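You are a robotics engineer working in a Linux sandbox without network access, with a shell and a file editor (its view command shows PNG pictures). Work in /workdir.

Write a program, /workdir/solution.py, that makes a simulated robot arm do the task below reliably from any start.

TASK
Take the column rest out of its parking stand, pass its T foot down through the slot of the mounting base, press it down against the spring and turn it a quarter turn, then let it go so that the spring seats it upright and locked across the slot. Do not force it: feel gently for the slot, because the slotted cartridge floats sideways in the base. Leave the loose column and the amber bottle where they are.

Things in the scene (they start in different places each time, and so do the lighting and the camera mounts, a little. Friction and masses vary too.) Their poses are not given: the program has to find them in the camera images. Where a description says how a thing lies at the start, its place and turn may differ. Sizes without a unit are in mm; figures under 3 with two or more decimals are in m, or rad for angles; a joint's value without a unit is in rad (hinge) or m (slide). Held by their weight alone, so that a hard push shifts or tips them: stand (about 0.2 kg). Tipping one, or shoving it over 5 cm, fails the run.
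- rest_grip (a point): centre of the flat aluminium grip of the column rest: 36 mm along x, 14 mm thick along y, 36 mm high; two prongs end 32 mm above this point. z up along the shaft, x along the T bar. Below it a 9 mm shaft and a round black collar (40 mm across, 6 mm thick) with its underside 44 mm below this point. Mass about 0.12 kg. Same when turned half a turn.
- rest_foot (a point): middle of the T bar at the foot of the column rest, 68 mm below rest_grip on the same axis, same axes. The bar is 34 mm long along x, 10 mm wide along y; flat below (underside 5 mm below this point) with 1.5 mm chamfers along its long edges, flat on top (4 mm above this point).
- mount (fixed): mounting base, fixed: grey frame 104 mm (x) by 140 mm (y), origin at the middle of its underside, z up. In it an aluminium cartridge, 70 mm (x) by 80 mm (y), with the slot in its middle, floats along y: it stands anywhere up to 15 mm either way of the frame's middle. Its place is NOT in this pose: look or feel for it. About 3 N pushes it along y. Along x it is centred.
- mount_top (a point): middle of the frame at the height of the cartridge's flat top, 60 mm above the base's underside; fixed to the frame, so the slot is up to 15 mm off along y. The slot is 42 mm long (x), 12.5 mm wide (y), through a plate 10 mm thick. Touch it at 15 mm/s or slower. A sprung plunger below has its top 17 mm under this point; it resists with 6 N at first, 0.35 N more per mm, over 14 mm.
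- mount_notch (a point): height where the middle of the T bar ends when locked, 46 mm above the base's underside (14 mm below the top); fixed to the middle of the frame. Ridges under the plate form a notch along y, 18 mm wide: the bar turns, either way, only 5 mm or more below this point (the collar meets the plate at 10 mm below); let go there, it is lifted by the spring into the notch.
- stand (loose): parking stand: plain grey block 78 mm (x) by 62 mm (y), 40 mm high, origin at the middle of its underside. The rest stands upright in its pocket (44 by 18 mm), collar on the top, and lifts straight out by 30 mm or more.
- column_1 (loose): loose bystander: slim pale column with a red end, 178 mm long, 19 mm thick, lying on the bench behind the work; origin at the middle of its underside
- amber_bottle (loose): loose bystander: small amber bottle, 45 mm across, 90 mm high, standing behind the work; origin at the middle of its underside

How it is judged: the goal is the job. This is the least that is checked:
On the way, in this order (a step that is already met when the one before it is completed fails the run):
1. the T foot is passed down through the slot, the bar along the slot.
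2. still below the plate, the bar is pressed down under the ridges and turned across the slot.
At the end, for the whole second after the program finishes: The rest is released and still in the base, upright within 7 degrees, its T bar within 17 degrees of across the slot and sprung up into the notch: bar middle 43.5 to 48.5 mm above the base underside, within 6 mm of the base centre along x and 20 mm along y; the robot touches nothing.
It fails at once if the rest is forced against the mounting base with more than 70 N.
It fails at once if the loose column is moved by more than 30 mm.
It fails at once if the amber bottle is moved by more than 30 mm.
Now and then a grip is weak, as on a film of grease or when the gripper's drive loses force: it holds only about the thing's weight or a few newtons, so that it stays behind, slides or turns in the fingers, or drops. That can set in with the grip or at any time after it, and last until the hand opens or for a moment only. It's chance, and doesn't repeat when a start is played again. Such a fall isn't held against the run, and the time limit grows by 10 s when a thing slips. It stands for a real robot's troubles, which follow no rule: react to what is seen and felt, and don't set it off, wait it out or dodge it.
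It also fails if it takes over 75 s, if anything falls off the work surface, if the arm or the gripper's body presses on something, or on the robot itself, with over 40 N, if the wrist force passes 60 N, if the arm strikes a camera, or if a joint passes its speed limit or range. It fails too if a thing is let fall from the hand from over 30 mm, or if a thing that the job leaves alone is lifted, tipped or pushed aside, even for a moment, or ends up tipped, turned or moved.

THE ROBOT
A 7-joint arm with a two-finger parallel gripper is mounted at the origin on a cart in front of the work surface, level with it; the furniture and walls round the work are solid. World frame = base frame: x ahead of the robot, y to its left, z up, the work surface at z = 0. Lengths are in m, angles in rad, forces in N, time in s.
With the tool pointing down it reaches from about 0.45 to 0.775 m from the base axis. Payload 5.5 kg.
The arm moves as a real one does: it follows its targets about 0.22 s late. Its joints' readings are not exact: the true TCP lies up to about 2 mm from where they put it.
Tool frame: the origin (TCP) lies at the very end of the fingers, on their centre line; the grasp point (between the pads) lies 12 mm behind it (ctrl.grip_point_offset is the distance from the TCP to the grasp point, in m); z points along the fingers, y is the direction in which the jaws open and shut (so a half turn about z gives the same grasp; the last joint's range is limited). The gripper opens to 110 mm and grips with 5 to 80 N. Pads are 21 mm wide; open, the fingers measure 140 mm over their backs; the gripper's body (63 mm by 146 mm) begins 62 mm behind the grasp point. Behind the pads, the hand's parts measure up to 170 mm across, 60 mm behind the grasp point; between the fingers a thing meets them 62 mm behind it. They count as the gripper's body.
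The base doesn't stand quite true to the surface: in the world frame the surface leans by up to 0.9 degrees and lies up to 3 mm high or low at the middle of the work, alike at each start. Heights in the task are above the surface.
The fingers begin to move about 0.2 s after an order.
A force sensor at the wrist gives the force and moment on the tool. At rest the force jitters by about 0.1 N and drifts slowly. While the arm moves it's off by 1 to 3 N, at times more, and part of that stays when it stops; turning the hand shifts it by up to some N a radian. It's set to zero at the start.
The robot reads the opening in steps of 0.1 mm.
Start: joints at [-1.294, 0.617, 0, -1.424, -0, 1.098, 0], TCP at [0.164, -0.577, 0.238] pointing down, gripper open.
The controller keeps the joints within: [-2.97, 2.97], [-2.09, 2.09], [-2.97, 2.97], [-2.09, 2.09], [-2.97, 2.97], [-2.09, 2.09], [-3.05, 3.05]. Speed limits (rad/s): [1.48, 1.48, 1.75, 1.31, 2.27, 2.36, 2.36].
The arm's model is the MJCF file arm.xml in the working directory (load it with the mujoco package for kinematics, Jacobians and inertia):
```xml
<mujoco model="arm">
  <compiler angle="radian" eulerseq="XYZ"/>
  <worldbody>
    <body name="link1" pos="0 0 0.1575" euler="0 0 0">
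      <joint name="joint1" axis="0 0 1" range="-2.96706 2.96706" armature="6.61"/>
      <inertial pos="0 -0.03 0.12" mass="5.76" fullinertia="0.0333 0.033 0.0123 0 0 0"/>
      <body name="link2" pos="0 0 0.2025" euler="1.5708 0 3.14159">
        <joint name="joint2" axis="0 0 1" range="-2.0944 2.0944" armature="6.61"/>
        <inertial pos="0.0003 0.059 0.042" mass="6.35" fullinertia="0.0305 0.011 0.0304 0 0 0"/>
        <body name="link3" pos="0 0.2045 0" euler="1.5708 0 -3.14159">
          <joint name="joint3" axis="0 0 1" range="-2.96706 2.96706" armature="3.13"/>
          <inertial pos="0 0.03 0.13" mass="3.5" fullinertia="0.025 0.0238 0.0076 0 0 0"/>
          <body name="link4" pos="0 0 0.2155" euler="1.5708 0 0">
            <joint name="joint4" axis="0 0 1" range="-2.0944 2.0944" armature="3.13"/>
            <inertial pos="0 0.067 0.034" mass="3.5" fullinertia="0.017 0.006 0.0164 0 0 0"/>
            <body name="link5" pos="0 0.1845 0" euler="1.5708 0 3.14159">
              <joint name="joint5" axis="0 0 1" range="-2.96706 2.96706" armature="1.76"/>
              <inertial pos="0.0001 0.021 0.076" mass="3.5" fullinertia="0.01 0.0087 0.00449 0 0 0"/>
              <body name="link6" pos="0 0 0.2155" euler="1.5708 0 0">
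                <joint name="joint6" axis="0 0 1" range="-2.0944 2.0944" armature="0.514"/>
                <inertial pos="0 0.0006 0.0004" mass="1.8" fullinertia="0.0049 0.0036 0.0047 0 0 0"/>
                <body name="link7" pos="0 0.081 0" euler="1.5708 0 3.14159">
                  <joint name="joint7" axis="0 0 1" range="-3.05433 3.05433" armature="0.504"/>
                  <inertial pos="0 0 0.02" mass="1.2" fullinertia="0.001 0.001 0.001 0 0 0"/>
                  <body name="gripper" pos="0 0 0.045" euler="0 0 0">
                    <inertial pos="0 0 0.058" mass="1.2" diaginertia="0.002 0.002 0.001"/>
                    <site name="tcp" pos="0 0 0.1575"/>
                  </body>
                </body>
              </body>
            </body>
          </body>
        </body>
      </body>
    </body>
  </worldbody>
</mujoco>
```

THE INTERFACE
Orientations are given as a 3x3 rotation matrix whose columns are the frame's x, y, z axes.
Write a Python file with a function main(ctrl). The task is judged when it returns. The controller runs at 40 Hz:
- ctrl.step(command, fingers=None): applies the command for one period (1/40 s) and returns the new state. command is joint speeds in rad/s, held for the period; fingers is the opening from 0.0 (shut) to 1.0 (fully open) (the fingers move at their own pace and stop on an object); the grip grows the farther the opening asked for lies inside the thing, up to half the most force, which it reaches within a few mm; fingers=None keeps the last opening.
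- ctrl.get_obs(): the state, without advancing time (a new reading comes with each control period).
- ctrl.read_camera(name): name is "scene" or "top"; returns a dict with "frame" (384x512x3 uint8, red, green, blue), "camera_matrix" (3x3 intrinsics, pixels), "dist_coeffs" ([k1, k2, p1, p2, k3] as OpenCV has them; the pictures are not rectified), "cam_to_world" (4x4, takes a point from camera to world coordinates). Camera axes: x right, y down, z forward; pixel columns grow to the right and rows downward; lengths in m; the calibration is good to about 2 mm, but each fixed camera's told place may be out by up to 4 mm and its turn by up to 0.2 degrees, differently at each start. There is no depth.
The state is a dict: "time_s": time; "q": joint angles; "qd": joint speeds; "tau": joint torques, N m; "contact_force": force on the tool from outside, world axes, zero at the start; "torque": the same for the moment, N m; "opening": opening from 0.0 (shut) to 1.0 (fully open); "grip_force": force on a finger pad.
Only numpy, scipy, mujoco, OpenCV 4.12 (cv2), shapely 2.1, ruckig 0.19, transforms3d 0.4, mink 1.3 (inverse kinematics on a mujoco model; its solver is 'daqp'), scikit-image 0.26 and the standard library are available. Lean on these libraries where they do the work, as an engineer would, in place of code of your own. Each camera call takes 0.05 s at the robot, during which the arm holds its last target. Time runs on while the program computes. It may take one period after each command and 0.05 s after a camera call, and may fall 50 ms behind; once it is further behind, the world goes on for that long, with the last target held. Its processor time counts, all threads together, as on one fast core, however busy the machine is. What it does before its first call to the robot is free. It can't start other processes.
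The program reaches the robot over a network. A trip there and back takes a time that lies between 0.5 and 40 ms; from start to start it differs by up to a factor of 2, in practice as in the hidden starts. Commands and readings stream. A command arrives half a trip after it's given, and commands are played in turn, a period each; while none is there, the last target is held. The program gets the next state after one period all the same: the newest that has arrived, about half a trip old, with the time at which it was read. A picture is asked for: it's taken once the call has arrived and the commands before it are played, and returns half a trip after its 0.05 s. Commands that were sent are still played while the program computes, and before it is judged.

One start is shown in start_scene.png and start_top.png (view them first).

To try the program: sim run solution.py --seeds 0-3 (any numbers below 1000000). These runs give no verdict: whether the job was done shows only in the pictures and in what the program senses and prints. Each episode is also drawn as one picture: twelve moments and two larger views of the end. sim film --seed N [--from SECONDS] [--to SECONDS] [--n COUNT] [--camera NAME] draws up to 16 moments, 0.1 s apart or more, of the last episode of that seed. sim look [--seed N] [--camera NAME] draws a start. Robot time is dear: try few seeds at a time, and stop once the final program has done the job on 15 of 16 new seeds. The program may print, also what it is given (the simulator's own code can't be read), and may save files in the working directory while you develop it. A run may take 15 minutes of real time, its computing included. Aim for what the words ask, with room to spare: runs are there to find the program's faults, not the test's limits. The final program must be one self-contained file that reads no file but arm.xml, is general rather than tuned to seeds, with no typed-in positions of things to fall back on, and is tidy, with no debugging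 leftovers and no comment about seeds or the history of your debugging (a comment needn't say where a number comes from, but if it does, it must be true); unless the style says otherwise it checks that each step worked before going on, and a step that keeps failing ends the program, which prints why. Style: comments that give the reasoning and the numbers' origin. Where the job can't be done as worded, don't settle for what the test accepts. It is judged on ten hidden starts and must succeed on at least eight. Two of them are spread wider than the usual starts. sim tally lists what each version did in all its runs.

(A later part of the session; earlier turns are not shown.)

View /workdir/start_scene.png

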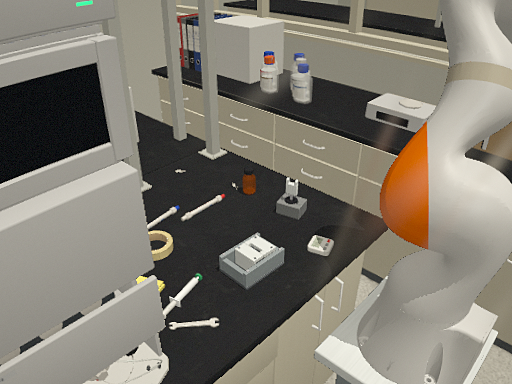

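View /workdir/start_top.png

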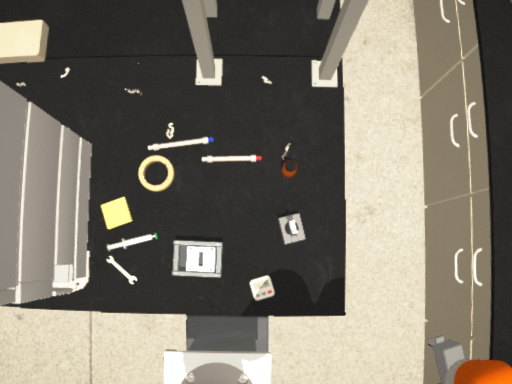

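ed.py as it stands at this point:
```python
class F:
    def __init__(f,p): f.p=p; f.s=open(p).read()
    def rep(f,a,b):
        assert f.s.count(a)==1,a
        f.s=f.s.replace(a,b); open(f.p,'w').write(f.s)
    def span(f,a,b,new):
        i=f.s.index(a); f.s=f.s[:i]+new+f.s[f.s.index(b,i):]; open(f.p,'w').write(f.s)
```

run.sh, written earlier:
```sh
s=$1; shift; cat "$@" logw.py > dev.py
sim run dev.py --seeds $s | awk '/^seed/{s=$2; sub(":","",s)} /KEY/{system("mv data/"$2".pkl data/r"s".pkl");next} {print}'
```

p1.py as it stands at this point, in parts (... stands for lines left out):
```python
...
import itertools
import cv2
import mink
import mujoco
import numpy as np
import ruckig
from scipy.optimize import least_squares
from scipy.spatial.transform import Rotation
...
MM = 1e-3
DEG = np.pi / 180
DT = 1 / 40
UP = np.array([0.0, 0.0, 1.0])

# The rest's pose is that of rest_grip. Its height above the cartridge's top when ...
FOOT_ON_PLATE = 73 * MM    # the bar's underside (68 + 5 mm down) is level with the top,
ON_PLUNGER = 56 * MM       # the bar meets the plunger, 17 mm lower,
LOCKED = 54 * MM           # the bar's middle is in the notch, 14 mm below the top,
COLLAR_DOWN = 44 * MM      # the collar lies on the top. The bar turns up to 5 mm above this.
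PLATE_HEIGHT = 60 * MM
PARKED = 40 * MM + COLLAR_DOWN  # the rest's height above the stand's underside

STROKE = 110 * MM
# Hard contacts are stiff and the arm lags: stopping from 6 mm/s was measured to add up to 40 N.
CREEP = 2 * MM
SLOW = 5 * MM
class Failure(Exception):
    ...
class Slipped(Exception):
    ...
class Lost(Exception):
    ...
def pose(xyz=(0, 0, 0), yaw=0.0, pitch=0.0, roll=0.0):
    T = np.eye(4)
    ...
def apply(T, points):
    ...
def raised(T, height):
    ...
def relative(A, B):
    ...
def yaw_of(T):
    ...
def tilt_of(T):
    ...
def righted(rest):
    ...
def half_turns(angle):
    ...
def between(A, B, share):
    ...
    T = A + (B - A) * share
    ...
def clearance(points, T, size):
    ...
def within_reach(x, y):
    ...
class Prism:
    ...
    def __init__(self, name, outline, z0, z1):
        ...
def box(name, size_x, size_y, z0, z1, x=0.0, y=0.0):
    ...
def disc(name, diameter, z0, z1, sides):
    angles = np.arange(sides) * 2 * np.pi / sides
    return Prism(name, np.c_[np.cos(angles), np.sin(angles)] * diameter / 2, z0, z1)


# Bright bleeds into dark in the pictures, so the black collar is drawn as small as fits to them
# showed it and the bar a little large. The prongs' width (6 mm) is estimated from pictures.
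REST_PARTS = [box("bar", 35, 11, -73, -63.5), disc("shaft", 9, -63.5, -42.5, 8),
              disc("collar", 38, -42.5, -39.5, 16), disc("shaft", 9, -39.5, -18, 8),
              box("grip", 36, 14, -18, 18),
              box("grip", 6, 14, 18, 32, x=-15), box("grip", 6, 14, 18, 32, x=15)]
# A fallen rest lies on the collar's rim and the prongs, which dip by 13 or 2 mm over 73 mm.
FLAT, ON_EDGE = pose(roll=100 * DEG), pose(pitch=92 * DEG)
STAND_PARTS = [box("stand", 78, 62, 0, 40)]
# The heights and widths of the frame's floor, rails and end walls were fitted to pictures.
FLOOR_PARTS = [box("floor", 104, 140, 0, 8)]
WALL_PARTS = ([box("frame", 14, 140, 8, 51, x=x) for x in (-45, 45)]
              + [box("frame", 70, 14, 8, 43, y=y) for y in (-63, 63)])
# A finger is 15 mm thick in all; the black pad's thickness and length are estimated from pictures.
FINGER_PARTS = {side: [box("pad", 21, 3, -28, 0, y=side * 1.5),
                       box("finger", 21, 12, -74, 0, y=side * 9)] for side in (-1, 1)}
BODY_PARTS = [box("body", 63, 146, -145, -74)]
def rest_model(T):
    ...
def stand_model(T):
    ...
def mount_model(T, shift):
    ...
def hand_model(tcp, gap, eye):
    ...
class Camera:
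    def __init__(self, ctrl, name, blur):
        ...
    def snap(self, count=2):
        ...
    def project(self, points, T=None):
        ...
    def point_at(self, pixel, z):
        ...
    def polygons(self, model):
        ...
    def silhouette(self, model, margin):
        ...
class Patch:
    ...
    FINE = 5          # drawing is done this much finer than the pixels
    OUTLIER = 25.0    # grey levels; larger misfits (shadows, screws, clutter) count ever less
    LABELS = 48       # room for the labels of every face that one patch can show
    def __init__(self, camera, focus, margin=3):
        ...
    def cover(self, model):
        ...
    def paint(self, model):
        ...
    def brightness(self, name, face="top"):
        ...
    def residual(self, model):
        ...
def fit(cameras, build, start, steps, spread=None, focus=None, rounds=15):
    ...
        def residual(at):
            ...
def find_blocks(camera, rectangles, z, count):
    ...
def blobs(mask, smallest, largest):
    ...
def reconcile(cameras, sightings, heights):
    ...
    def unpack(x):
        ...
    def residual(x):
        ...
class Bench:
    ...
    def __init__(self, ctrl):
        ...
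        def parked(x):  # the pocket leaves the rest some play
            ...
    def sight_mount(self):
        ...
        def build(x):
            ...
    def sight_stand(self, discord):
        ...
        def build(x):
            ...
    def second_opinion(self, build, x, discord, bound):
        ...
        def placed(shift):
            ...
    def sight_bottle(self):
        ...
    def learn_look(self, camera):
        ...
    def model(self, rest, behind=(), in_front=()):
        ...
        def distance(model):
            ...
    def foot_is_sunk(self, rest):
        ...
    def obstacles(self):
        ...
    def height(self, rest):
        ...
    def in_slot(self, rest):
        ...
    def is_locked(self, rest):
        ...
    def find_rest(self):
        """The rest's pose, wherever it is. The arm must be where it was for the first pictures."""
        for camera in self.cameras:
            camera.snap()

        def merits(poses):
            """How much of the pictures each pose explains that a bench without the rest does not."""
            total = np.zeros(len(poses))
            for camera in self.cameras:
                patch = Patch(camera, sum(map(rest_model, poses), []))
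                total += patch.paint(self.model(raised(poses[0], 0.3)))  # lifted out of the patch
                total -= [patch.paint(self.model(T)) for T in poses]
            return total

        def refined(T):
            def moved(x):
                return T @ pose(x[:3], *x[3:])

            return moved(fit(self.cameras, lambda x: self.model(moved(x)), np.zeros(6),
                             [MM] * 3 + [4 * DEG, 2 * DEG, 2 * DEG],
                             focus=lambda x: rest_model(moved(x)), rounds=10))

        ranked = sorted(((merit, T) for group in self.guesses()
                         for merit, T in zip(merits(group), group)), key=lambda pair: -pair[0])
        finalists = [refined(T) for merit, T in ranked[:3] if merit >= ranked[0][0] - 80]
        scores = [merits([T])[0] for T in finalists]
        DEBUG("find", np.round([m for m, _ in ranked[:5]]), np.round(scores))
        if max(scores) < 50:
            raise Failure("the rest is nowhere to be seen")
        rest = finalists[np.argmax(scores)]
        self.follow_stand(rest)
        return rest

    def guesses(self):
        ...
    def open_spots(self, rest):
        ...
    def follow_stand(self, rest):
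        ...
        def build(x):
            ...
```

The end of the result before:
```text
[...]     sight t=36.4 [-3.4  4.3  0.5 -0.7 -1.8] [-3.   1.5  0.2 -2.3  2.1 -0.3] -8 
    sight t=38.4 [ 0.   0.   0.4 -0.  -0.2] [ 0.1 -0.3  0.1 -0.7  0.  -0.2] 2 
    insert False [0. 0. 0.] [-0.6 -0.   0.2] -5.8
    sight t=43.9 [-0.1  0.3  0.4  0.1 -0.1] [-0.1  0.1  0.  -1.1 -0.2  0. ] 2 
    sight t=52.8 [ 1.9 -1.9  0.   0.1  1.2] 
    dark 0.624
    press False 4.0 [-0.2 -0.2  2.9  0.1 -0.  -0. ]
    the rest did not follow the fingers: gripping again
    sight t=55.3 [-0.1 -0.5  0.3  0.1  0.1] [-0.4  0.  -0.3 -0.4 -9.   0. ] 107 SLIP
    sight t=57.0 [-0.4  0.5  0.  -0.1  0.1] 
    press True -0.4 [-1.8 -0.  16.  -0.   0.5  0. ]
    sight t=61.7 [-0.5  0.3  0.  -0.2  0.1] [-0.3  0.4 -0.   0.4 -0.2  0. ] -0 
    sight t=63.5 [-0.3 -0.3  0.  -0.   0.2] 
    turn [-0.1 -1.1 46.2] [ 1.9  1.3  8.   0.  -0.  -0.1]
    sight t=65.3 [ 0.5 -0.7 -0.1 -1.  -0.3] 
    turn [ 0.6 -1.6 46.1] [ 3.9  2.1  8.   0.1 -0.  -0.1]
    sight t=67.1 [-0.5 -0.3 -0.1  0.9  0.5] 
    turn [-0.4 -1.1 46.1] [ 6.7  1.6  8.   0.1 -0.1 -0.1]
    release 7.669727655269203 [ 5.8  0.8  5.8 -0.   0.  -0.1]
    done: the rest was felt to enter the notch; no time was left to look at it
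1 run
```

```bash
cd /workdir; for a in "37 23.3 13.98" "58 25.5 13.98"; do set -- $a; cat > weak.py <<E

def HOOK(f,L):
    if L.get('over') or not L['obs'] or L['obs'][-1]['time_s']<$2: return f
    if f>0: L['over']=1; return f
    return $3/110
E
sh run.sh $1 p1.py p2.py dbg.py weak.py | grep -v drawn | sed 4,11d; done
cat > mk.py <<'E'
L=[l for l in (open('p1.py').read()+open('p2.py').read()).splitlines(True) if 'DEBUG(' not in l and 'SHOW(' not in l]
open('solution.py','w').write(''.join(L))
E
python mk.py; wc -l solution.py; awk 'length>102' solution.py; sed -n '/^class Job/,$p' solution.py
```

```text
seed 37: ran (45.37 s, 3.08 s of it while the program computed)
  peaks (forces smoothed over 0.04 s; joint_speed as a share of its limit): {'wrist_N': 17.74, 'joint_speed': 0.66}
  printed:
    the rest did not follow the fingers: gripping again
    sight t=24.8 [ 0.4 -0.1  0.3 -0.  -0. ] [  0.1   0.1  -0.    0.  -16.2   0. ] 155 SLIP
    sight t=26.6 [ 0.1 -0.4  0.1 -0.1 -0.2] 
    press True 0.1 [-3.   1.  16.1  0.1  0.7 -0. ]
    sight t=31.2 [ 0.4 -0.2  0.  -0.1 -0.2] [ 0.9 -0.2  0.   0.5  0.2  0. ] 0 
    sight t=33.0 [-0.2 -0.3 -0.1 -0.9  0.5] 
    turn [-0.1 -1.3 46.2] [-2.   0.7  7.9 -0.   0.  -0. ]
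    sight t=34.8 [ 0.3  0.1  0.   0.2 -0.2] 
    turn [ 0.5 -1.1 46.3] [-3.5  2.7  8.3  0.   0.1 -0. ]
    sight t=36.7 [-0.7 -0.6 -0.   1.   0.1] 
    turn [-0.7 -1.3 46.3] [-3.9  4.8  8.2  0.1  0.2  0. ]
    release 8.214868242862325 [-4.5  4.1  6.  -0.1  0.3  0. ]
    find [974. 704. 659. 540. 506.] [1097.]
    found t=43.0 [ -0.3  -2.1 -14.7] [1.4 0.5]
    done: the rest is seen upright and locked across the slot
1 run
seed 58: ran (38.68 s, 2.48 s of it while the program computed)
  peaks (forces smoothed over 0.04 s; joint_speed as a share of its limit): {'wrist_N': 22.14, 'joint_speed': 0.58}
  printed:
    sight t=23.0 [ 0.4 -0.3 -0.  -0.4  0. ] [ 0.7 -0.3  0.   0.4 -0.   0. ] -0 
    sight t=24.8 [ 0.1  0.1 -0.   0.3 -0.3] 
    turn [ 0.3  0.1 46.1] [-0.7  3.4  9.2 -0.1 -0.1 -0.1]
    caught [-0.8  1.  -4.3 -0.1 -0.  -0. ]
    the rest did not follow the fingers: gripping again
    sight t=27.0 [ 0.3 -0.5  0.4 -0.   0. ] [ 0.1 -0.2  0.1  0.1 -2.5  0. ] 16 
    sight t=28.5 [ 1.  -1.2  0.1  0.   0.3] 
    press False 2.7 [ 0.2 -0.3 -1.2 -0.1 -0.   0. ]
    the rest did not follow the fingers: gripping again
    sight t=29.5 [-0.  0. -0.  0.  0.] [-0.1  0.1 -0.1 -0.1 -0.3  0. ] 0 
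    sight t=30.8 [ 0.  -0.1 -0.   0.1  0.1] 
    press False 2.9 [-0.   0.  -0.3 -0.  -0.   0. ]
    the rest did not follow the fingers: gripping again
    sight t=31.6 [ 0.  0. -0.  0.  0.] [-0.  0. -0. -0. -0.  0.] 0 
    sight t=32.9 [ 0.1 -0.1 -0.   0.1  0.2] 
    press False 2.9 [-0.1  0.  -0.1  0.  -0.   0. ]
    the rest did not follow the fingers: gripping again
    sight t=33.8 [-0.  -0.  -0.1  0.   0. ] [-0. -0. -0. -0.  0.  0.] -0 
    sight t=35.1 [ 0.  -0.1 -0.   0.  -0.1] 
    press False 2.9 [-0.1  0.3 -0.   0.   0.  -0. ]
    the rest did not follow the fingers: gripping again
    sight t=35.9 [ 0. -0. -0.  0. -0.] [ 0.  -0.   0.  -0.   0.2  0. ] 1 
    sight t=37.2 [-0.   0.1 -0.   0.1 -0.1] 
    stopped: the rest keeps slipping or catching in the base
1 run
1193 solution.py
        boxes = [(self.mount, (104, 140, 60)), (self.stand, (78, 62, 40)), (self.bottle, (60, 60, 95))]
        for pixel in blobs(changed & ~on_stand, 30, 2000)[:3] + blobs(changed & on_stand, 30, 2000)[:1]:
        """Lift the rest a little, and see that it came along while its foot is still in the pocket."""
class Job:
    APPROACH_GAP = 44 * MM  # 15 mm of room on each side of the grip
    LOOSE_GAP = 28 * MM     # clear of the grip, yet the rest cannot topple sideways
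    TURN_HEIGHT = COLLAR_DOWN + 2 * MM

    def __init__(self, ctrl):
        self.arm = Arm(ctrl)
        self.bench = Bench(ctrl)
        self.grip_point = ctrl.grip_point_offset
        # Tool pose in the rest's frame: from above and 3 mm low, to leave room for sliding.
        self.top_grasp = pose(-UP * (self.grip_point + 3 * MM), pitch=np.pi)
        self.held = np.linalg.inv(self.top_grasp)  # the rest in the tool's frame
        self.bias = np.zeros(3)  # where the cameras see the tool, less where the joints put it
        self.notch_trim = 0.0    # where along the slot the notch is sought

    @property
    def tool(self):
        return pose(self.bias) @ self.arm.tcp

    @property
    def rest(self):
        return self.tool @ self.held

    @property
    def lift_force(self):
        return self.arm.wrench[2]

    def move_tool(self, T, **options):
        return self.arm.move(pose(-self.bias) @ T, **options)

    def move_rest(self, T, until=lambda: False, **options):
        stopped = self.move_tool(T @ np.linalg.inv(self.held),
                                 until=lambda: self.hand_is_empty() or until(), **options)
        if self.hand_is_empty():
            raise Lost("the rest has left the fingers")
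        return stopped

    def feel(self, height, speed, until):
        """Move the rest straight up or down to a height above the plate, or until told."""
        T = pose(self.bias) @ self.arm.target @ self.held
        return self.move_rest(raised(T, height - self.bench.height(T)), until,
                              speed=speed, yielding=True)

    def hand_is_empty(self):
        return self.arm.gap < 7 * MM  # half the grip's thickness

    def set_height(self, height):
        """Take over a height above the plate that touch has shown."""
        self.held = relative(self.tool, raised(self.rest, height - self.bench.height(self.rest)))

    def sight(self, doubt, may_slide=True):
        """Sight the rest between the fingers with the scene camera; return whether it slipped.

        One camera cannot tell height from distance. A small surprise, of about `doubt`, is put
        down to calibration. A larger one is fitted as what flat pads allow: a slide along them
        and a turn between them. The turn can be judged only while the bar is in sight.
        """
        bench, camera, tool, expected = self.bench, self.bench.scene, self.tool, self.rest
        camera.snap()
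        # The hand's shadow crosses the plate: dimming all to the shade's level hides its edge.
        camera.image = np.minimum(camera.image, camera.shade)
        cameras = [camera]
        if tool[2, 2] > -0.7:  # a hand slanted by over 45 degrees leaves the view from above free
            bench.top.snap()
            cameras.append(bench.top)
        pads, gap = tool @ pose(-UP * self.grip_point), self.arm.gap
        bar_shows = not bench.foot_is_sunk(raised(expected, -5 * MM))

        # The unknowns x: a shift of hand and rest together (0-2) and of the hand alone along the
        # pads (3, 4), both from calibration; the rest's slide along the pads (5, 6); its turn (7).
        steps = np.array([MM] * 7 + [2 * DEG])
        spread = np.array([doubt, doubt, 0.4 * MM, doubt / 2, doubt / 2, 2 * MM, 10 * MM, 10 * DEG])

        def place(x):
            return pose(x[:3]) @ pads @ pose((x[5], 0, x[6]), pitch=x[7]) @ relative(pads, expected)

        def hand_shift(x):
            return x[:3] + tool[:3, :3] @ (x[3], 0, x[4])

        def build(x):
            return bench.model(place(x), *hand_model(pose(hand_shift(x)) @ tool, gap, camera.pose))

        def visible(x):
            return [(place(x), REST_PARTS[0 if bar_shows else 2:5], (2,))]

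        def fitted(start, free):
            embed = np.eye(8)[:, free]
            return embed @ fit(cameras, lambda y: build(embed @ y), start[free], steps[free],
                               spread[free], lambda y: visible(embed @ y), rounds=8)

        best = fitted(np.zeros(8), [0, 1, 2, 3, 4])
        slipped = False
        if may_slide:
            slides = [np.r_[np.zeros(6), down * MM, turn * DEG] for down in range(-20, 31, 5)
                      for turn in (range(-24, 25, 12) if bar_shows else [0])]
            patches = [Patch(c, sum(map(visible, slides), [])) for c in cameras]

            def misfit(x):
                return sum(patch.paint(build(x)) for patch in patches)

            loose = fitted(min(slides, key=misfit), [0, 1, 2, 5, 6] + ([7] if bar_shows else []))
            # A firm grip was seen to give fitted slides of up to about 3 mm and 4 degrees.
            far = abs(loose[6]) > 3.5 * MM or abs(loose[7]) > 4.5 * DEG
            slipped = far and misfit(loose) < misfit(best) - 8
            if slipped:
                best = loose
        self.bias += hand_shift(best)
        self.held = relative(self.tool, place(best))
        return slipped

    def close_on(self, rest):
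        self.arm.settle()
        self.arm.tare()
        self.arm.set_gap(0)
        if self.hand_is_empty():
            raise Lost("the fingers closed on nothing")
        # The pads centre the rest and square it up; its place along them stays.
        self.held = relative(self.tool, rest)
        self.held[1, 3] = 0

    def take(self, rest, grasp, gap):
        """Come down on the free rest along the fingers' direction and grip it."""
        goal = rest @ grasp
        before = goal @ pose(-UP * 65 * MM)  # the prongs end 47 mm from the fingertips
        self.arm.fingers = gap / STROKE
        self.move_tool(raised(before, max(0, 140 * MM - before[2, 3])))  # above the bottle
        self.move_tool(before, speed=0.15)
        self.arm.wait(0.2)
        self.arm.tare()
        if self.move_tool(goal, speed=0.06, until=lambda: self.lift_force > 8):
            raise Lost("the fingers met something on the way to the rest")
        self.close_on(rest)

    def take_upright(self, rest):
        """Grip from above, whichever way round leaves the wrist room for the rest of the job."""
        if tilt_of(rest) < 5 * DEG:
            rest = pose(rest[:3, 3], yaw_of(rest))

        def outward(T):  # joint 7 is at zero when the rest's x points away from the robot
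            return T[:2, 0] @ T[:2, 3]

        ways = sorted([rest, rest @ pose(yaw=np.pi)], key=outward, reverse=True)
        reachable = next((T for T in ways if self.arm.can_follow(
            [T @ self.top_grasp, self.over_slot(T, COLLAR_DOWN) @ self.top_grasp])), None)
        if reachable is None:
            raise Failure("the rest or the slot is out of reach")
        self.take(reachable, self.top_grasp, self.APPROACH_GAP)
        self.sight(3 * MM, may_slide=False)
        collar = Patch(self.bench.scene, [(self.rest, REST_PARTS[2:3], (2,))], margin=0)
        if np.mean(collar.seen < 0.6 * self.bench.scene.shade) < 0.3:  # fingers and shaft hide some
            raise Lost("the black collar does not show under the fingers")

    def renew_grip(self):
        """Let go of the rest in the pocket or the slot, where it rights itself, and take it anew."""
        print("the rest did not follow the fingers: gripping again")
        self.arm.set_gap(self.LOOSE_GAP)
        self.held = relative(self.tool, righted(self.rest))
        self.sight(0.5 * MM)
        rest = self.rest
        self.move_tool(righted(rest) @ self.top_grasp, speed=0.05)
        self.close_on(rest)
        self.sight(1.5 * MM, may_slide=False)

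    def lying_grasps(self, rest, angles):
        """(grasp, gap) for a lying rest: the jaws level, the fingers at these angles to the shaft."""
        across = int(abs(rest[2, 1]) < abs(rest[2, 0]))
        upper_side = np.eye(3)[1 - across] * np.sign(rest[2, 1 - across])
        support = min(apply(rest, part.vertices)[:, 2].min() for part in REST_PARTS)
        for room, angle, sense in itertools.product((20, 12), np.array(angles) * DEG, (1, -1)):
            gap = ((36, 14)[across] + room) * MM
            tips = list(itertools.product((-10.5 * MM, 10.5 * MM), (-gap / 2, gap / 2), [0]))
            z, y = -np.cos(angle) * UP - np.sin(angle) * upper_side, sense * np.eye(3)[across]
            grasp = pose(z * self.grip_point - UP * 3 * MM)
            grasp[:3, :3] = np.c_[np.cross(y, z), y, z]
            lowest = apply(rest @ grasp, tips)[:, 2].min()
            yield relative(rest, raised(rest @ grasp, max(0, support + 4 * MM - lowest))), gap

    def hand_has_room(self, T, gap):
        """Whether the hand at pose T clears the known things and stays over the open work area."""
        side = gap / 2 + 15 * MM
        outline = [(x, y, -z * MM) for x in (-11 * MM, 11 * MM)
                   for y in (-side, -gap / 2, gap / 2, side) for z in range(0, 75, 15)]
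        outline += list(np.array(list(itertools.product((-32, 32), range(-85, 86, 17),
                                                        (-74, -110, -145)))) * MM)
        # The wrist is taken as two balls, round link 7 and joint 6 as arm.xml places them.
        flange, wrist = apply(T, [-UP * 0.18, -UP * 0.284])
        # Furniture is not located, so the wrist keeps near to where the plain job takes it.
        mount_y = self.bench.mount[1, 3]
        beyond = (wrist[1] - mount_y) * np.sign(mount_y - self.arm.home[1, 3])
        if beyond > 0.15 or np.hypot(*wrist[:2]) > 0.8 or wrist[2] < 0.12:
            return False
        return all(clearance(points, *obstacle) > room for obstacle in self.bench.obstacles()
                   for points, room in ((apply(T, outline), 2 * MM), (flange, 0.06), (wrist, 0.09)))

    def plan_pick(self, rest, goals, angles):
        """The first (grasp, gap, goal) with which the lying rest can be taken to a goal, or None."""
        for (grasp, gap), goal in itertools.product(self.lying_grasps(rest, angles), goals):
            level = self.carrying_level(rest, goal)
            over_rest, over_goal = (raised(T, level - T[2, 3]) for T in (rest, goal))
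            path = [T @ grasp for T in (over_rest, rest, over_rest, over_goal, goal)]
            if (self.hand_has_room(path[1], gap) and self.hand_has_room(path[-1], gap)
                    and self.arm.can_follow(path)):
                return grasp, gap, goal
        return None

    def plan_standing_up(self, rest):
        """Fingers that slant in over the prongs point downward both now and once it is upright."""
        seats = [self.bench.slot @ pose(UP * ON_PLUNGER, yaw) for yaw in (0, np.pi)]
        return self.plan_pick(rest, seats, [65, 75, 85, 55, 40])

    def lay_in_the_open(self, rest):
        """Grip the lying rest from straight above and lay it where it can be stood up."""
        spots = (T for T in self.bench.open_spots(rest) if self.plan_standing_up(T))
        plan = self.plan_pick(rest, list(itertools.islice(spots, 2)), [100, 115])
        if plan is None:
            raise Failure("the fallen rest lies where the hand cannot pick it up and right it")
        grasp, gap, spot = plan
        self.take(rest, grasp, gap)
        self.carry(spot)
        self.move_rest(raised(spot, 7 * MM), speed=0.2)
        self.arm.settle()
        self.arm.tare()
        self.feel(self.bench.height(spot) - 3 * MM, SLOW, lambda: self.lift_force > 2.5)
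        self.arm.set_gap(gap)
        self.back_off()
        return spot

    def stand_up(self, rest):
        """Pick up the fallen rest and leave it standing in the slot; return its pose there."""
        plan = self.plan_standing_up(rest)
        if plan is None:
            rest = self.lay_in_the_open(rest)
            plan = self.plan_standing_up(rest)
            if plan is None:
                raise Lost("the rest cannot be stood up from this posture of the arm")
        grasp, gap, seat = plan
        self.take(rest, grasp, gap)
        self.insert(seat)
        self.feel(ON_PLUNGER - 2 * MM, 2 * SLOW, lambda: self.lift_force > 2.5)
        self.arm.set_gap(gap)
        standing = righted(self.rest)
        self.back_off()
        return standing

    def over_slot(self, rest, height):
        """Upright over the slot's middle with the bar along it, by the least turn from `rest`."""
        slot = self.bench.slot
        return pose(slot[:3, 3] + UP * height, yaw_of(rest) + half_turns(yaw_of(slot) - yaw_of(rest)))

    def lift_out(self):
        """Lift the rest a little, and see that it came along while its foot is still in the pocket."""
        for _ in range(5):
            seated = self.rest
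            self.move_rest(raised(seated, 12 * MM), speed=0.06)
            self.arm.settle()
            if not self.sight(1 * MM):
                return
            self.arm.tare()
            self.feel(self.bench.height(seated), SLOW, lambda: self.lift_force > 3)
            self.renew_grip()
        raise Failure("the rest keeps slipping when it is lifted")

    def carrying_level(self, start, goal):
        """Height for the rest at which its foot clears the base, and the bottle if that is near."""
        level = self.bench.slot[2, 3] + FOOT_ON_PLATE + 25 * MM
        track = [between(start, goal, s)[:3, 3] * (1, 1, 0) for s in np.linspace(0, 1, 15)]
        near = any(clearance(track, *bottle) < 50 * MM for bottle in self.bench.obstacles()[2:])
        return level + (35 * MM if near else 0)

    def carry(self, goal):
        """Lift the rest and bring it to above `goal`."""
        start = self.rest
        level = self.carrying_level(start, goal)
        self.move_rest(raised(start, max(0, level - start[2, 3])))
        self.move_rest(raised(goal, level - goal[2, 3]))
        self.arm.settle()

    def insert(self, goal):
        """Carry the rest to above `goal` and feel the foot into the slot, until it is 6 mm deep."""
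        self.carry(goal)
        self.sight(2.5 * MM)
        hover = self.over_slot(self.rest, FOOT_ON_PLATE + 8 * MM)
        self.move_rest(hover, speed=0.04)
        self.arm.settle()
        self.sight(2 * MM)

        # The slot is 2.5 mm wider than the bar and 8 mm longer, so these steps (mm) cannot miss it.
        search = [(0, 0), (0, 2), (0, -2), (0, 4), (0, -4), (0, 6), (0, -6), (5, 0), (-5, 0),
                  (5, 2), (-5, 2), (5, -2), (-5, -2), (0, 8), (0, -8)]
        gap, side = 8 * MM, 0

        def touches():
            return self.lift_force > 2.5  # well above the sensor's jitter at these speeds

        for _ in range(len(search)):
            offset = np.array([*search[0], 0]) * side * MM
            self.move_rest(self.over_slot(hover, FOOT_ON_PLATE + gap) @ pose(offset), speed=0.02)
            self.arm.wait(0.3)
            self.arm.tare()
            touched = (self.feel(FOOT_ON_PLATE + min(gap, 3 * MM), SLOW, touches)
                       or self.feel(FOOT_ON_PLATE - 6 * MM, 1.5 * CREEP, touches))
            self.arm.wait(0.1)
            # Pressing on a flat face bends the arm outward: friction was measured to answer with a
            # sixth of the load. What is left sideways without that comes from a chamfer.
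            outward = np.r_[hover[:2, 3], 0] / np.linalg.norm(hover[:2, 3])
            push = (self.arm.wrench[:3] + outward * self.lift_force / 6) @ hover[:3, :3]
            if not touched:
                # A weak grip can slide without a force worth the name, so the collar must agree.
                self.arm.wait(0.2)
                if not self.sight(1 * MM) or self.bench.height(self.rest) < FOOT_ON_PLATE - 4 * MM:
                    return
                self.renew_grip()
            elif abs(self.bench.height(self.rest) - FOOT_ON_PLATE) > 3.5 * MM:
                self.set_height(FOOT_ON_PLATE)  # the height was misjudged, and with it the place
                self.sight(3 * MM, may_slide=False)
                search[0] = (0, 0)
            else:
                side = side or np.sign(push[1])  # a chamfer pushes towards the slot: try there first
                search.pop(0)
            gap = max(0, self.bench.height(self.rest) - FOOT_ON_PLATE) + 2 * MM
            self.feel(FOOT_ON_PLATE + gap, 0.02, lambda: False)
        raise Failure("the slot was not found by feel")

    def press(self):
        """Press against the spring until the collar touches, then ease off to the turning depth."""
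        def collar_touches():
            return self.lift_force > 13.5  # the spring gives 10.2 N at that depth

        touched = self.feel(COLLAR_DOWN + 3 * MM, SLOW, collar_touches)
        if not touched and self.lift_force > 4:  # with less, the grip has not moved the plunger
            touched = self.feel(COLLAR_DOWN - 4 * MM, CREEP, collar_touches)
        if not touched or self.bench.height(self.rest) > COLLAR_DOWN + 6 * MM:
            raise Slipped
        self.set_height(COLLAR_DOWN)
        self.feel(self.TURN_HEIGHT, 0.02, lambda: False)
        self.arm.settle()
        if self.lift_force < 6 or self.sight(2 * MM):  # the spring must bear on it with about 9 N
            raise Slipped

    def turn(self):
        """Turn the bar across the slot in stages, centring the shaft by sight after each.

        The rest may sit a few mm off the wrist's axis, and the notch leaves it only 4 mm each way.
        """
        slot, yaw = self.bench.slot, yaw_of(self.rest)
        axis = apply(slot, (self.notch_trim, relative(slot, self.rest)[1, 3], self.TURN_HEIGHT))
        angle = half_turns(yaw_of(slot) + np.pi / 2 - yaw)
        if abs(angle) > 80 * DEG and angle * self.arm.obs["q"][6] < 0:
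            angle -= np.sign(angle) * np.pi  # either way will do: take the one that unwinds joint 7
        stages = int(abs(angle) / (35 * DEG)) + 1
        for stage in range(1, stages + 1):
            before = self.arm.wrench

            def caught():
                """The spring has pushed the rest up through the fingers, or the bar meets a ridge."""
                change = self.arm.wrench - before
                return change[2] < -2.5 or abs(change[5]) > 0.5 or np.abs(change[:3]).max() > 20

            stopped = self.move_rest(pose(axis, yaw + angle * stage / stages), caught,
                                     speed=2 * SLOW, spin=0.6, yielding=True)
            if stopped:
                self.arm.move(self.arm.tcp)
                raise Slipped
            self.arm.settle()
            self.sight(2.5 * MM, may_slide=False)
        self.move_rest(pose(axis, yaw + angle), speed=SLOW, yielding=True)
        self.arm.wait(0.2)

    def release(self):
        """Follow the spring until the bar is between the ridges, then let the spring seat it."""
        before = self.lift_force
        # Over these 6 mm the spring eases by 2.1 N. A greater loss means that a ridge bears it.
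        if self.feel(LOCKED - 2 * MM, 2 * CREEP, lambda: self.lift_force < before - 5):
            self.notch_trim = -self.notch_trim or 3 * MM  # next time try one side, then the other
            raise Slipped
        self.arm.wait(0.2)
        self.arm.set_gap(self.APPROACH_GAP)

    def lock(self):
        """Press, turn and let go, starting over with a new grip whenever a step's check fails."""
        for _ in range(5):
            try:
                self.straighten()
                self.press()
                self.turn()
                self.release()
                return
            except Slipped:
                self.renew_grip()
        raise Failure("the rest keeps slipping or catching in the base")

    def straighten(self):
        """If the rest leans in the slot, set it upright about its foot."""
        if tilt_of(self.rest) > 2 * DEG and self.move_rest(
                righted(self.rest), lambda: np.abs(self.arm.wrench[:3]).max() > 20,
                speed=2 * SLOW, yielding=True):
            raise Slipped

    def back_off(self):
        """Open if need be, draw the fingers back from the rest and rise above everything."""
        if self.arm.fingers == 0:
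            self.arm.set_gap(max(self.APPROACH_GAP, self.arm.gap + 20 * MM))
        clear = self.arm.target @ pose(-UP * 65 * MM)
        self.arm.move(clear, speed=0.2)
        self.arm.move(raised(clear, max(0, 160 * MM - clear[2, 3])))

    def run(self):
        """Do the job and return a word on how it ended."""
        rest = self.bench.parked_rest
        for _ in range(4):
            try:
                if tilt_of(rest) > 40 * DEG:
                    rest = self.stand_up(rest)
                self.take_upright(rest)
                if not self.bench.in_slot(rest):
                    self.lift_out()
                    self.insert(self.over_slot(self.rest, FOOT_ON_PLATE))
                self.lock()
                self.back_off()
                if self.arm.obs["time_s"] > 66:  # the last look takes up to 8 s of the 75
                    return "the rest was felt to enter the notch; no time was left to look at it"
            except Lost as reason:
                print(f"{reason}: looking for it")
                self.back_off()
            self.arm.go_home()
            rest = self.bench.find_rest()
            if self.bench.is_locked(rest):
                return "the rest is seen upright and locked across the slot"
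            if self.arm.obs["time_s"] > 60:
                raise Failure("the rest does not look locked, and there is no time for another try")
        raise Failure("the rest is still not locked after four tries")


def main(ctrl):
    try:
        print(f"done: {Job(ctrl).run()}")
    except Failure as reason:
        print(f"stopped: {reason}")
```

```bash
cd /workdir; python - <<'E'
from ed import F
f=F('p2.py')
f.rep("        self.sight(0.5 * MM)\n","""        if self.bench.in_slot(self.rest):  # the spring lifts it at least as far as the ridges
            self.set_height(max(self.bench.height(self.rest), UNDER_RIDGES))
        self.sight(0.5 * MM)
""")
f.rep('''        touched = self.feel(COLLAR_DOWN + 3 * MM, SLOW, collar_touches)
        if not touched and self.lift_force > 4:  # with less, the grip has not moved the plunger
''','''        from_above = self.bench.height(self.rest) > UNDER_RIDGES + 3 * MM
        touched = self.feel(COLLAR_DOWN + 3 * MM, SLOW, collar_touches)
        if from_above and self.lift_force < 4:  # too little to have moved the plunger
            raise Slipped
        if not touched:
''')
f.span("        for stage in range(1, stages + 1):","            stopped = self.move_rest(pose(axis",'''        before = self.arm.wrench

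        def caught():
            """The spring has pushed the rest up through the fingers, or the bar meets a ridge.

            A free turn was measured to change the load by about 1 N and the moment by 0.2 N m.
            """
            change = self.arm.wrench - before
            return change[2] < -2.5 or abs(change[5]) > 0.6 or np.abs(change[:3]).max() > 25

        for stage in range(1, stages + 1):
''')
f.rep("class Job:\n",'class Job:\n    """The steps of the task. Poses are in the cameras\' frame, heights are above the plate."""\n')
f.rep("TURN_HEIGHT = COLLAR_DOWN + 2 * MM","TURN_HEIGHT = COLLAR_DOWN + 2 * MM  # collar 2 mm off the plate, bar 3 mm under the ridges")
f.rep("Lift the rest a little, and see that it came along while its foot is still in the pocket.","Lift the rest a little and see that it came along, its foot still in the pocket.")
f.rep("so these steps (mm) cannot miss it","so these steps (mm) cannot skip it")
i,j=f.s.index("    def lying_grasps"),f.s.index("    def over_slot"); blk=f.s[i:j]
f.rep(blk,""); f.rep("    def run(self):","    # A fallen rest\n\n"+blk+"    # The whole job\n\n    def run(self):")
f.rep("    def close_on(","    # Gripping\n\n    def close_on(")
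f.rep("    def over_slot(","    # From the stand into the notch\n\n    def over_slot(")
f=F('p1.py')
f.rep("COLLAR_DOWN = 44 * MM      # the collar lies on the top. The bar turns up to 5 mm above this.","UNDER_RIDGES = 49 * MM     # the bar is just free to turn, 5 mm lower,\nCOLLAR_DOWN = 44 * MM      # the collar lies on the top.")
f.rep("(self.stand, (78, 62, 40)), (self.bottle","(self.stand, (78, 62, 40)),\n                 (self.bottle")
f.rep("        for pixel in blobs(changed & ~on_stand, 30, 2000)[:3] + blobs(changed & on_stand, 30, 2000)[:1]:","        beside, upon = (blobs(changed & part, 30, 2000) for part in (~on_stand, on_stand))\n        for pixel in beside[:3] + upon[:1]:")
f.rep("        if max(scores) < 50:","        if max(scores) < 200:  # a rest in full view was seen to score about 1000 to 2000")
f.rep("        finalists = [","        # Refining takes time, so only guesses that come close to the best one are refined.\n        finalists = [")
E
sh run.sh 58 p1.py p2.py dbg.py weak.py | grep -v drawn | sed 4,11d; sed -i 's/25.5/23.4/' weak.py; sh run.sh 37 p1.py p2.py dbg.py weak.py | grep -v drawn | sed 4,10d; python mk.py; grep -n "DEBUG\|SHOW\|seed" solution.py
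```

```text
seed 58: ran (50.57 s, 3.55 s of it while the program computed)
  peaks (forces smoothed over 0.04 s; joint_speed as a share of its limit): {'wrist_N': 22.49, 'joint_speed': 0.59}
  printed:
    sight t=23.0 [ 0.3 -0.4  0.  -0.5  0.1] [ 0.7 -0.3  0.   0.7 -0.3  0. ] 2 
    sight t=24.9 [ 0.1  0.2 -0.   0.3 -0.3] 
    turn [ 0.3  0.1 46.1] [-0.9  3.2  9.4 -0.1 -0.1 -0.1]
    caught [-0.   4.8 -4.6 -0.1 -0.4 -0.1]
    the rest did not follow the fingers: gripping again
    sight t=26.9 [-0.2 -0.1 -0.   0.  -0. ] [-0.1 -0.2  0.1  0.   0.3  0. ] 0 
    sight t=28.4 [-0.   0.  -0.   0.2 -0. ] 
    press False -3.6 [ 0.1 -0.1  1.2 -0.  -0.   0. ]
    the rest did not follow the fingers: gripping again
    sight t=33.2 [0. 0. 0. 0. 0.] [-0.   0.  -0.  -0.1 -0.2  0. ] 1 
    sight t=34.7 [-0.   0.   0.   0.1 -0. ] 
    press True -0.2 [-2.2  0.  18.7 -0.1  0.6 -0. ]
    sight t=37.9 [-0.1  0.1  0.   0.  -0.2] [ 0.1 -0.1  0.   0.   0.2  0. ] 1 
    sight t=39.6 [ 0.2 -0.2 -0.  -0.3  0.3] 
    turn [ 0.4 -0.  46.1] [-2.4  1.8  8.4 -0.1 -0.  -0.1]
    sight t=41.2 [-0.   0.1 -0.   0.3  0.4] 
    turn [ 0.1  0.2 46.1] [-4.6  2.1  8.3 -0.2 -0.1 -0.1]
    release 8.275543605492004 [-5.1  3.2  6.4 -0.  -0.  -0.1]
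    find [1464. 1262. 1106. 1083. 1030.] [1498.]
    found t=48.0 [  0.1   1.8 -13.5] [2.4 1.2]
    done: the rest is seen upright and locked across the slot
1 run
seed 37: ran (46.3 s, 3.43 s of it while the program computed)
  peaks (forces smoothed over 0.04 s; joint_speed as a share of its limit): {'wrist_N': 16.45, 'joint_speed': 0.66}
  printed:
    sight t=14.2 [ 0.3  0.1 -0.   0.3 -0.8] [ 1.  -1.1  0.1 -0.5  1.4 -0.2] 2 
    sight t=15.7 [-0.4 -0.  -0.   0.  -0.3] [ 0.1 -0.4  0.   0.   0.6  0.1] 1 
    insert False [0. 0. 0.] [-0.2  0.2 -0.3] -5.8
    sight t=21.1 [ 0.1 -0.2  0.1 -0.  -0. ] [ 0.  -0.   0.   0.1 -0.3  0. ] -1 
    the rest did not follow the fingers: gripping again
    sight t=26.0 [ 0.5 -0.2  0.5 -0.   0. ] [ 0.1  0.2 -0.   0.1 -7.9  0. ] 76 SLIP
    sight t=27.7 [-0.1 -0.1  0.   0.1 -0.1] 
    press True 0.8 [-2.8  1.  14.7  0.1  0.6 -0. ]
    sight t=32.1 [ 0.6 -0.5  0.1  0.1 -0.3] [ 0.9 -0.7  0.   0.   0.2  0. ] -0 
    sight t=34.0 [ 0.3 -0.1 -0.  -0.7  0.5] 
    turn [ 0.4 -1.3 46.3] [-1.8  0.8  8.3 -0.   0.1 -0. ]
    sight t=35.8 [ 0.1 -0.   0.  -0.3 -0. ] 
    turn [ 0.3 -1.1 46.3] [-3.7  2.4  8.3  0.   0.1  0. ]
    sight t=37.5 [-0.7 -0.6 -0.   1.   0.2] 
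    turn [-0.7 -1.3 46.3] [-4.   4.8  8.2  0.1  0.2  0. ]
    release 8.845897702864942 [-4.5  4.2  6.  -0.1  0.3  0. ]
    find [975. 705. 661. 543. 508.] [1097.]
    found t=43.9 [ -0.4  -2.1 -14.6] [1.6 0.5]
    done: the rest is seen upright and locked across the slot
1 run
```

```bash
cd /workdir; sim run solution.py --seeds 1000-1015 | tee final.txt
```

```text
seed 1000: ran (35.83 s, 2.08 s of it while the program computed)
  peaks (forces smoothed over 0.04 s; joint_speed as a share of its limit): {'wrist_N': 17.03, 'joint_speed': 0.66}
  printed:
    done: the rest is seen upright and locked across the slot
seed 1001: ran (35.99 s, 2.46 s of it while the program computed)
  peaks (forces smoothed over 0.04 s; joint_speed as a share of its limit): {'wrist_N': 18.19, 'joint_speed': 0.7}
  printed:
    done: the rest is seen upright and locked across the slot
seed 1002: ran (37.11 s, 2.39 s of it while the program computed)
  peaks (forces smoothed over 0.04 s; joint_speed as a share of its limit): {'wrist_N': 17.69, 'joint_speed': 0.64}
  printed:
    done: the rest is seen upright and locked across the slot
seed 1003: ran (39.47 s, 2.45 s of it while the program computed)
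  peaks (forces smoothed over 0.04 s; joint_speed as a share of its limit): {'wrist_N': 14.94, 'joint_speed': 0.66}
  printed:
    done: the rest is seen upright and locked across the slot
seed 1004: ran (41.68 s, 2.32 s of it while the program computed)
  peaks (forces smoothed over 0.04 s; joint_speed as a share of its limit): {'wrist_N': 17.5, 'joint_speed': 0.73}
  printed:
    the rest did not follow the fingers: gripping again
    done: the rest is seen upright and locked across the slot
seed 1005: ran (37.87 s, 2.38 s of it while the program computed)
  peaks (forces smoothed over 0.04 s; joint_speed as a share of its limit): {'wrist_N': 17.29, 'joint_speed': 0.72}
  printed:
    done: the rest is seen upright and locked across the slot
seed 1006: ran (37.19 s, 2.24 s of it while the program computed)
  peaks (forces smoothed over 0.04 s; joint_speed as a share of its limit): {'wrist_N': 18.94, 'joint_speed': 0.48}
  printed:
    done: the rest is seen upright and locked across the slot
seed 1007: ran (38.13 s, 2.44 s of it while the program computed)
  peaks (forces smoothed over 0.04 s; joint_speed as a share of its limit): {'wrist_N': 21.46, 'joint_speed': 0.68}
  printed:
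    done: the rest is seen upright and locked across the slot
seed 1008: ran (39.98 s, 2.02 s of it while the program computed)
  peaks (forces smoothed over 0.04 s; joint_speed as a share of its limit): {'wrist_N': 16.2, 'joint_speed': 0.72}
  printed:
    done: the rest is seen upright and locked across the slot
seed 1009: ran (37.62 s, 2.62 s of it while the program computed)
  peaks (forces smoothed over 0.04 s; joint_speed as a share of its limit): {'wrist_N': 18.3, 'joint_speed': 0.48}
  printed:
    done: the rest is seen upright and locked across the slot
seed 1010: ran (36.74 s, 2.56 s of it while the program computed)
  peaks (forces smoothed over 0.04 s; joint_speed as a share of its limit): {'wrist_N': 15.76, 'joint_speed': 0.66}
  printed:
    done: the rest is seen upright and locked across the slot
seed 1011: ran (36.74 s, 2.48 s of it while the program computed)
  peaks (forces smoothed over 0.04 s; joint_speed as a share of its limit): {'wrist_N': 15.64, 'joint_speed': 0.5}
  printed:
    done: the rest is seen upright and locked across the slot
seed 1012: ran (36.62 s, 2.24 s of it while the program computed)
  peaks (forces smoothed over 0.04 s; joint_speed as a share of its limit): {'wrist_N': 16.57, 'joint_speed': 0.71}
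  printed:
    done: the rest is seen upright and locked across the slot
seed 1013: ran (37.43 s, 2.1 s of it while the program computed)
  peaks (forces smoothed over 0.04 s; joint_speed as a share of its limit): {'wrist_N': 17.59, 'joint_speed': 0.72}
  printed:
    done: the rest is seen upright and locked across the slot
seed 1014: ran (39.62 s, 2.45 s of it while the program computed)
  peaks (forces smoothed over 0.04 s; joint_speed as a share of its limit): {'wrist_N': 19.99, 'joint_speed': 0.61}
  printed:
    done: the rest is seen upright and locked across the slot
seed 1015: ran (35.59 s, 2.48 s of it while the program computed)
  peaks (forces smoothed over 0.04 s; joint_speed as a share of its limit): {'wrist_N': 18.08, 'joint_speed': 0.53}
  printed:
    done: the rest is seen upright and locked across the slot
seed 1000 drawn, picture: /workdir/pics/film_144_1000.png
seed 1001 drawn, picture: /workdir/pics/film_144_1001.png
seed 1002 drawn, picture: /workdir/pics/film_144_1002.png
seed 1003 drawn, picture: /workdir/pics/film_144_1003.png
seed 1004 drawn, picture: /workdir/pics/film_144_1004.png
seed 1005 drawn, picture: /workdir/pics/film_144_1005.png
seed 1006 drawn, picture: /workdir/pics/film_144_1006.png
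seed 1007 drawn, picture: /workdir/pics/film_144_1007.png
seed 1008 drawn, picture: /workdir/pics/film_144_1008.png
seed 1009 drawn, picture: /workdir/pics/film_144_1009.png
seed 1010 drawn, picture: /workdir/pics/film_144_1010.png
seed 1011 drawn, picture: /workdir/pics/film_144_1011.png
seed 1012 drawn, picture: /workdir/pics/film_144_1012.png
seed 1013 drawn, picture: /workdir/pics/film_144_1013.png
seed 1014 drawn, picture: /workdir/pics/film_144_1014.png
seed 1015 drawn, picture: /workdir/pics/film_144_1015.png
16 run
```

```bash
cd /workdir; python -c "
import cv2,numpy as np
t=[cv2.resize(cv2.imread(f'pics/film_144_{s}.png')[855:1045,790:1040],None,fx=1.9,fy=1.9,interpolation=cv2.INTER_CUBIC) for s in range(1000,1016)]
cv2.imwrite('pics/z.png',np.vstack([np.hstack(t[i:i+4]) for i in range(0,16,4)]))"; sim tally | tail -40; grep -n "open(\|pickle\|print(" solution.py
```

View /workdir/pics/z.png

```text
versions 1-10: 113 runs
version 11, dev.py: 3 runs, on seeds 6,41,58; peak wrist force 62 N, highest fall 0 mm, largest shift of a thing to be left alone 11 mm
version 12, dev.py: 2 runs, on seeds 8,10; peak wrist force 10 N, highest fall 79 mm, largest shift of a thing to be left alone 2 mm
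version 13, dev.py: 2 runs, on seeds 37,58; peak wrist force 22 N, highest fall 0 mm, largest shift of a thing to be left alone 0 mm
version 14, dev.py: 1 runs, on seeds 10; peak wrist force 20 N, highest fall 7 mm, largest shift of a thing to be left alone 3 mm
version 15, dev.py: 1 runs, on seeds 37; peak wrist force 16 N, highest fall 0 mm, largest shift of a thing to be left alone 0 mm
version 16, dev.py: 1 runs, on seeds 58; peak wrist force 21 N, highest fall 0 mm, largest shift of a thing to be left alone 0 mm
version 17, dev.py: 1 runs, on seeds 6; peak wrist force 20 N, highest fall 56 mm, largest shift of a thing to be left alone 0 mm
version 18, dev.py: 1 runs, on seeds 37; peak wrist force 18 N, highest fall 0 mm, largest shift of a thing to be left alone 0 mm
version 19, dev.py: 1 runs, on seeds 58; peak wrist force 22 N, highest fall 0 mm, largest shift of a thing to be left alone 0 mm
version 20, dev.py: 1 runs, on seeds 58; peak wrist force 22 N, highest fall 0 mm, largest shift of a thing to be left alone 0 mm
version 21, dev.py: 1 runs, on seeds 37; peak wrist force 16 N, highest fall 0 mm, largest shift of a thing to be left alone 0 mm
version 22, solution.py as it stands: 16 runs, on seeds 1000-1015; peak wrist force 22 N, highest fall 0 mm, largest shift of a thing to be left alone 2 mm
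917:        print("the rest did not follow the fingers: gripping again")
1147:    def lay_in_the_open(self, rest):
1168:            rest = self.lay_in_the_open(rest)
1199:                print(f"{reason}: looking for it")
1212:        print(f"done: {Job(ctrl).run()}")
1214:        print(f"stopped: {reason}")
```

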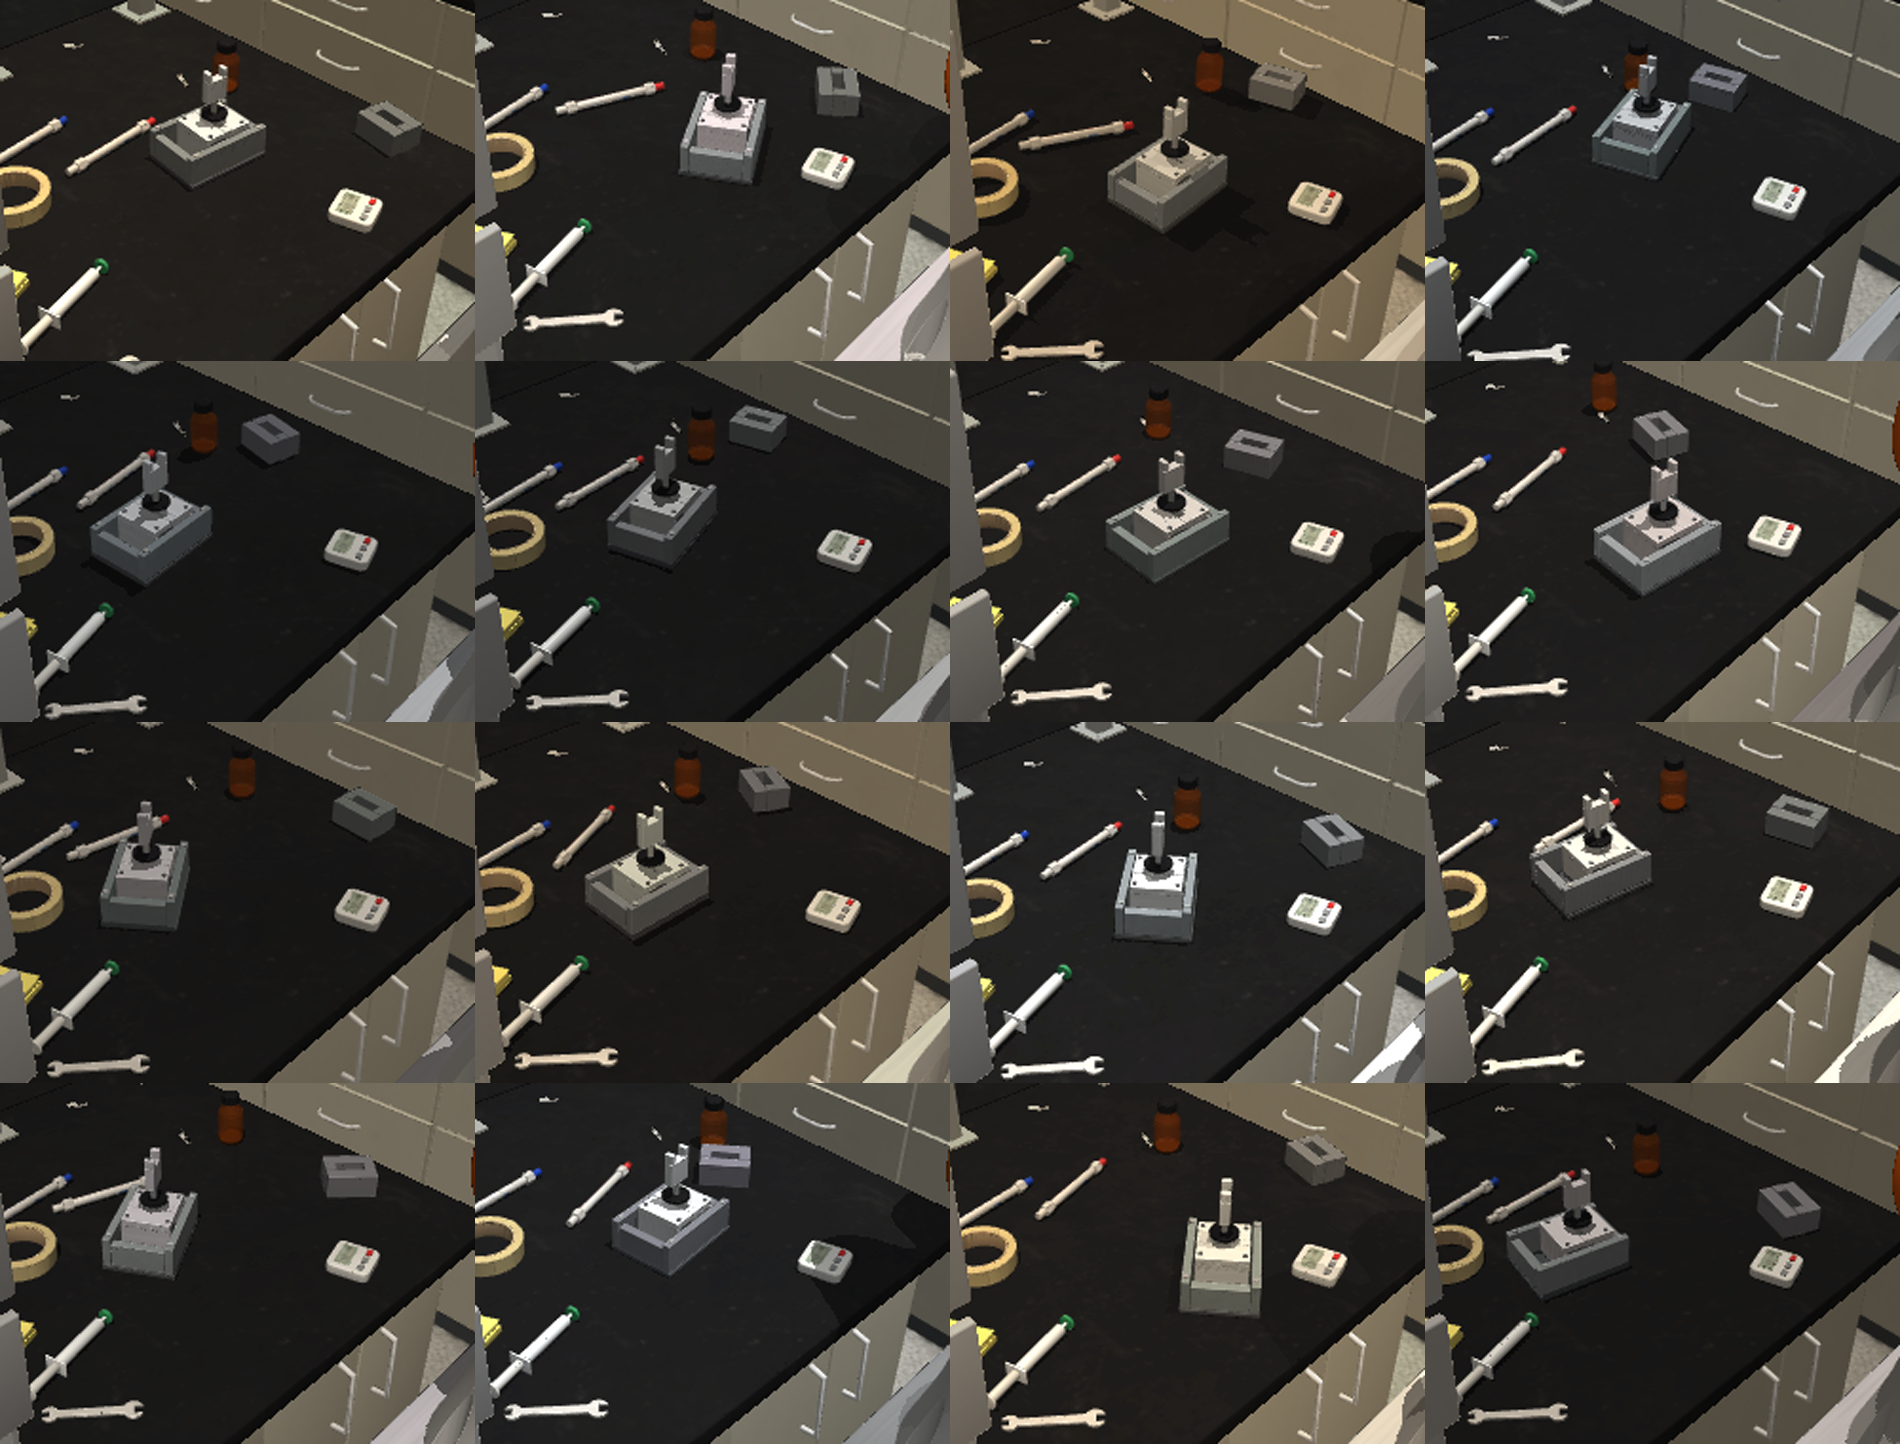

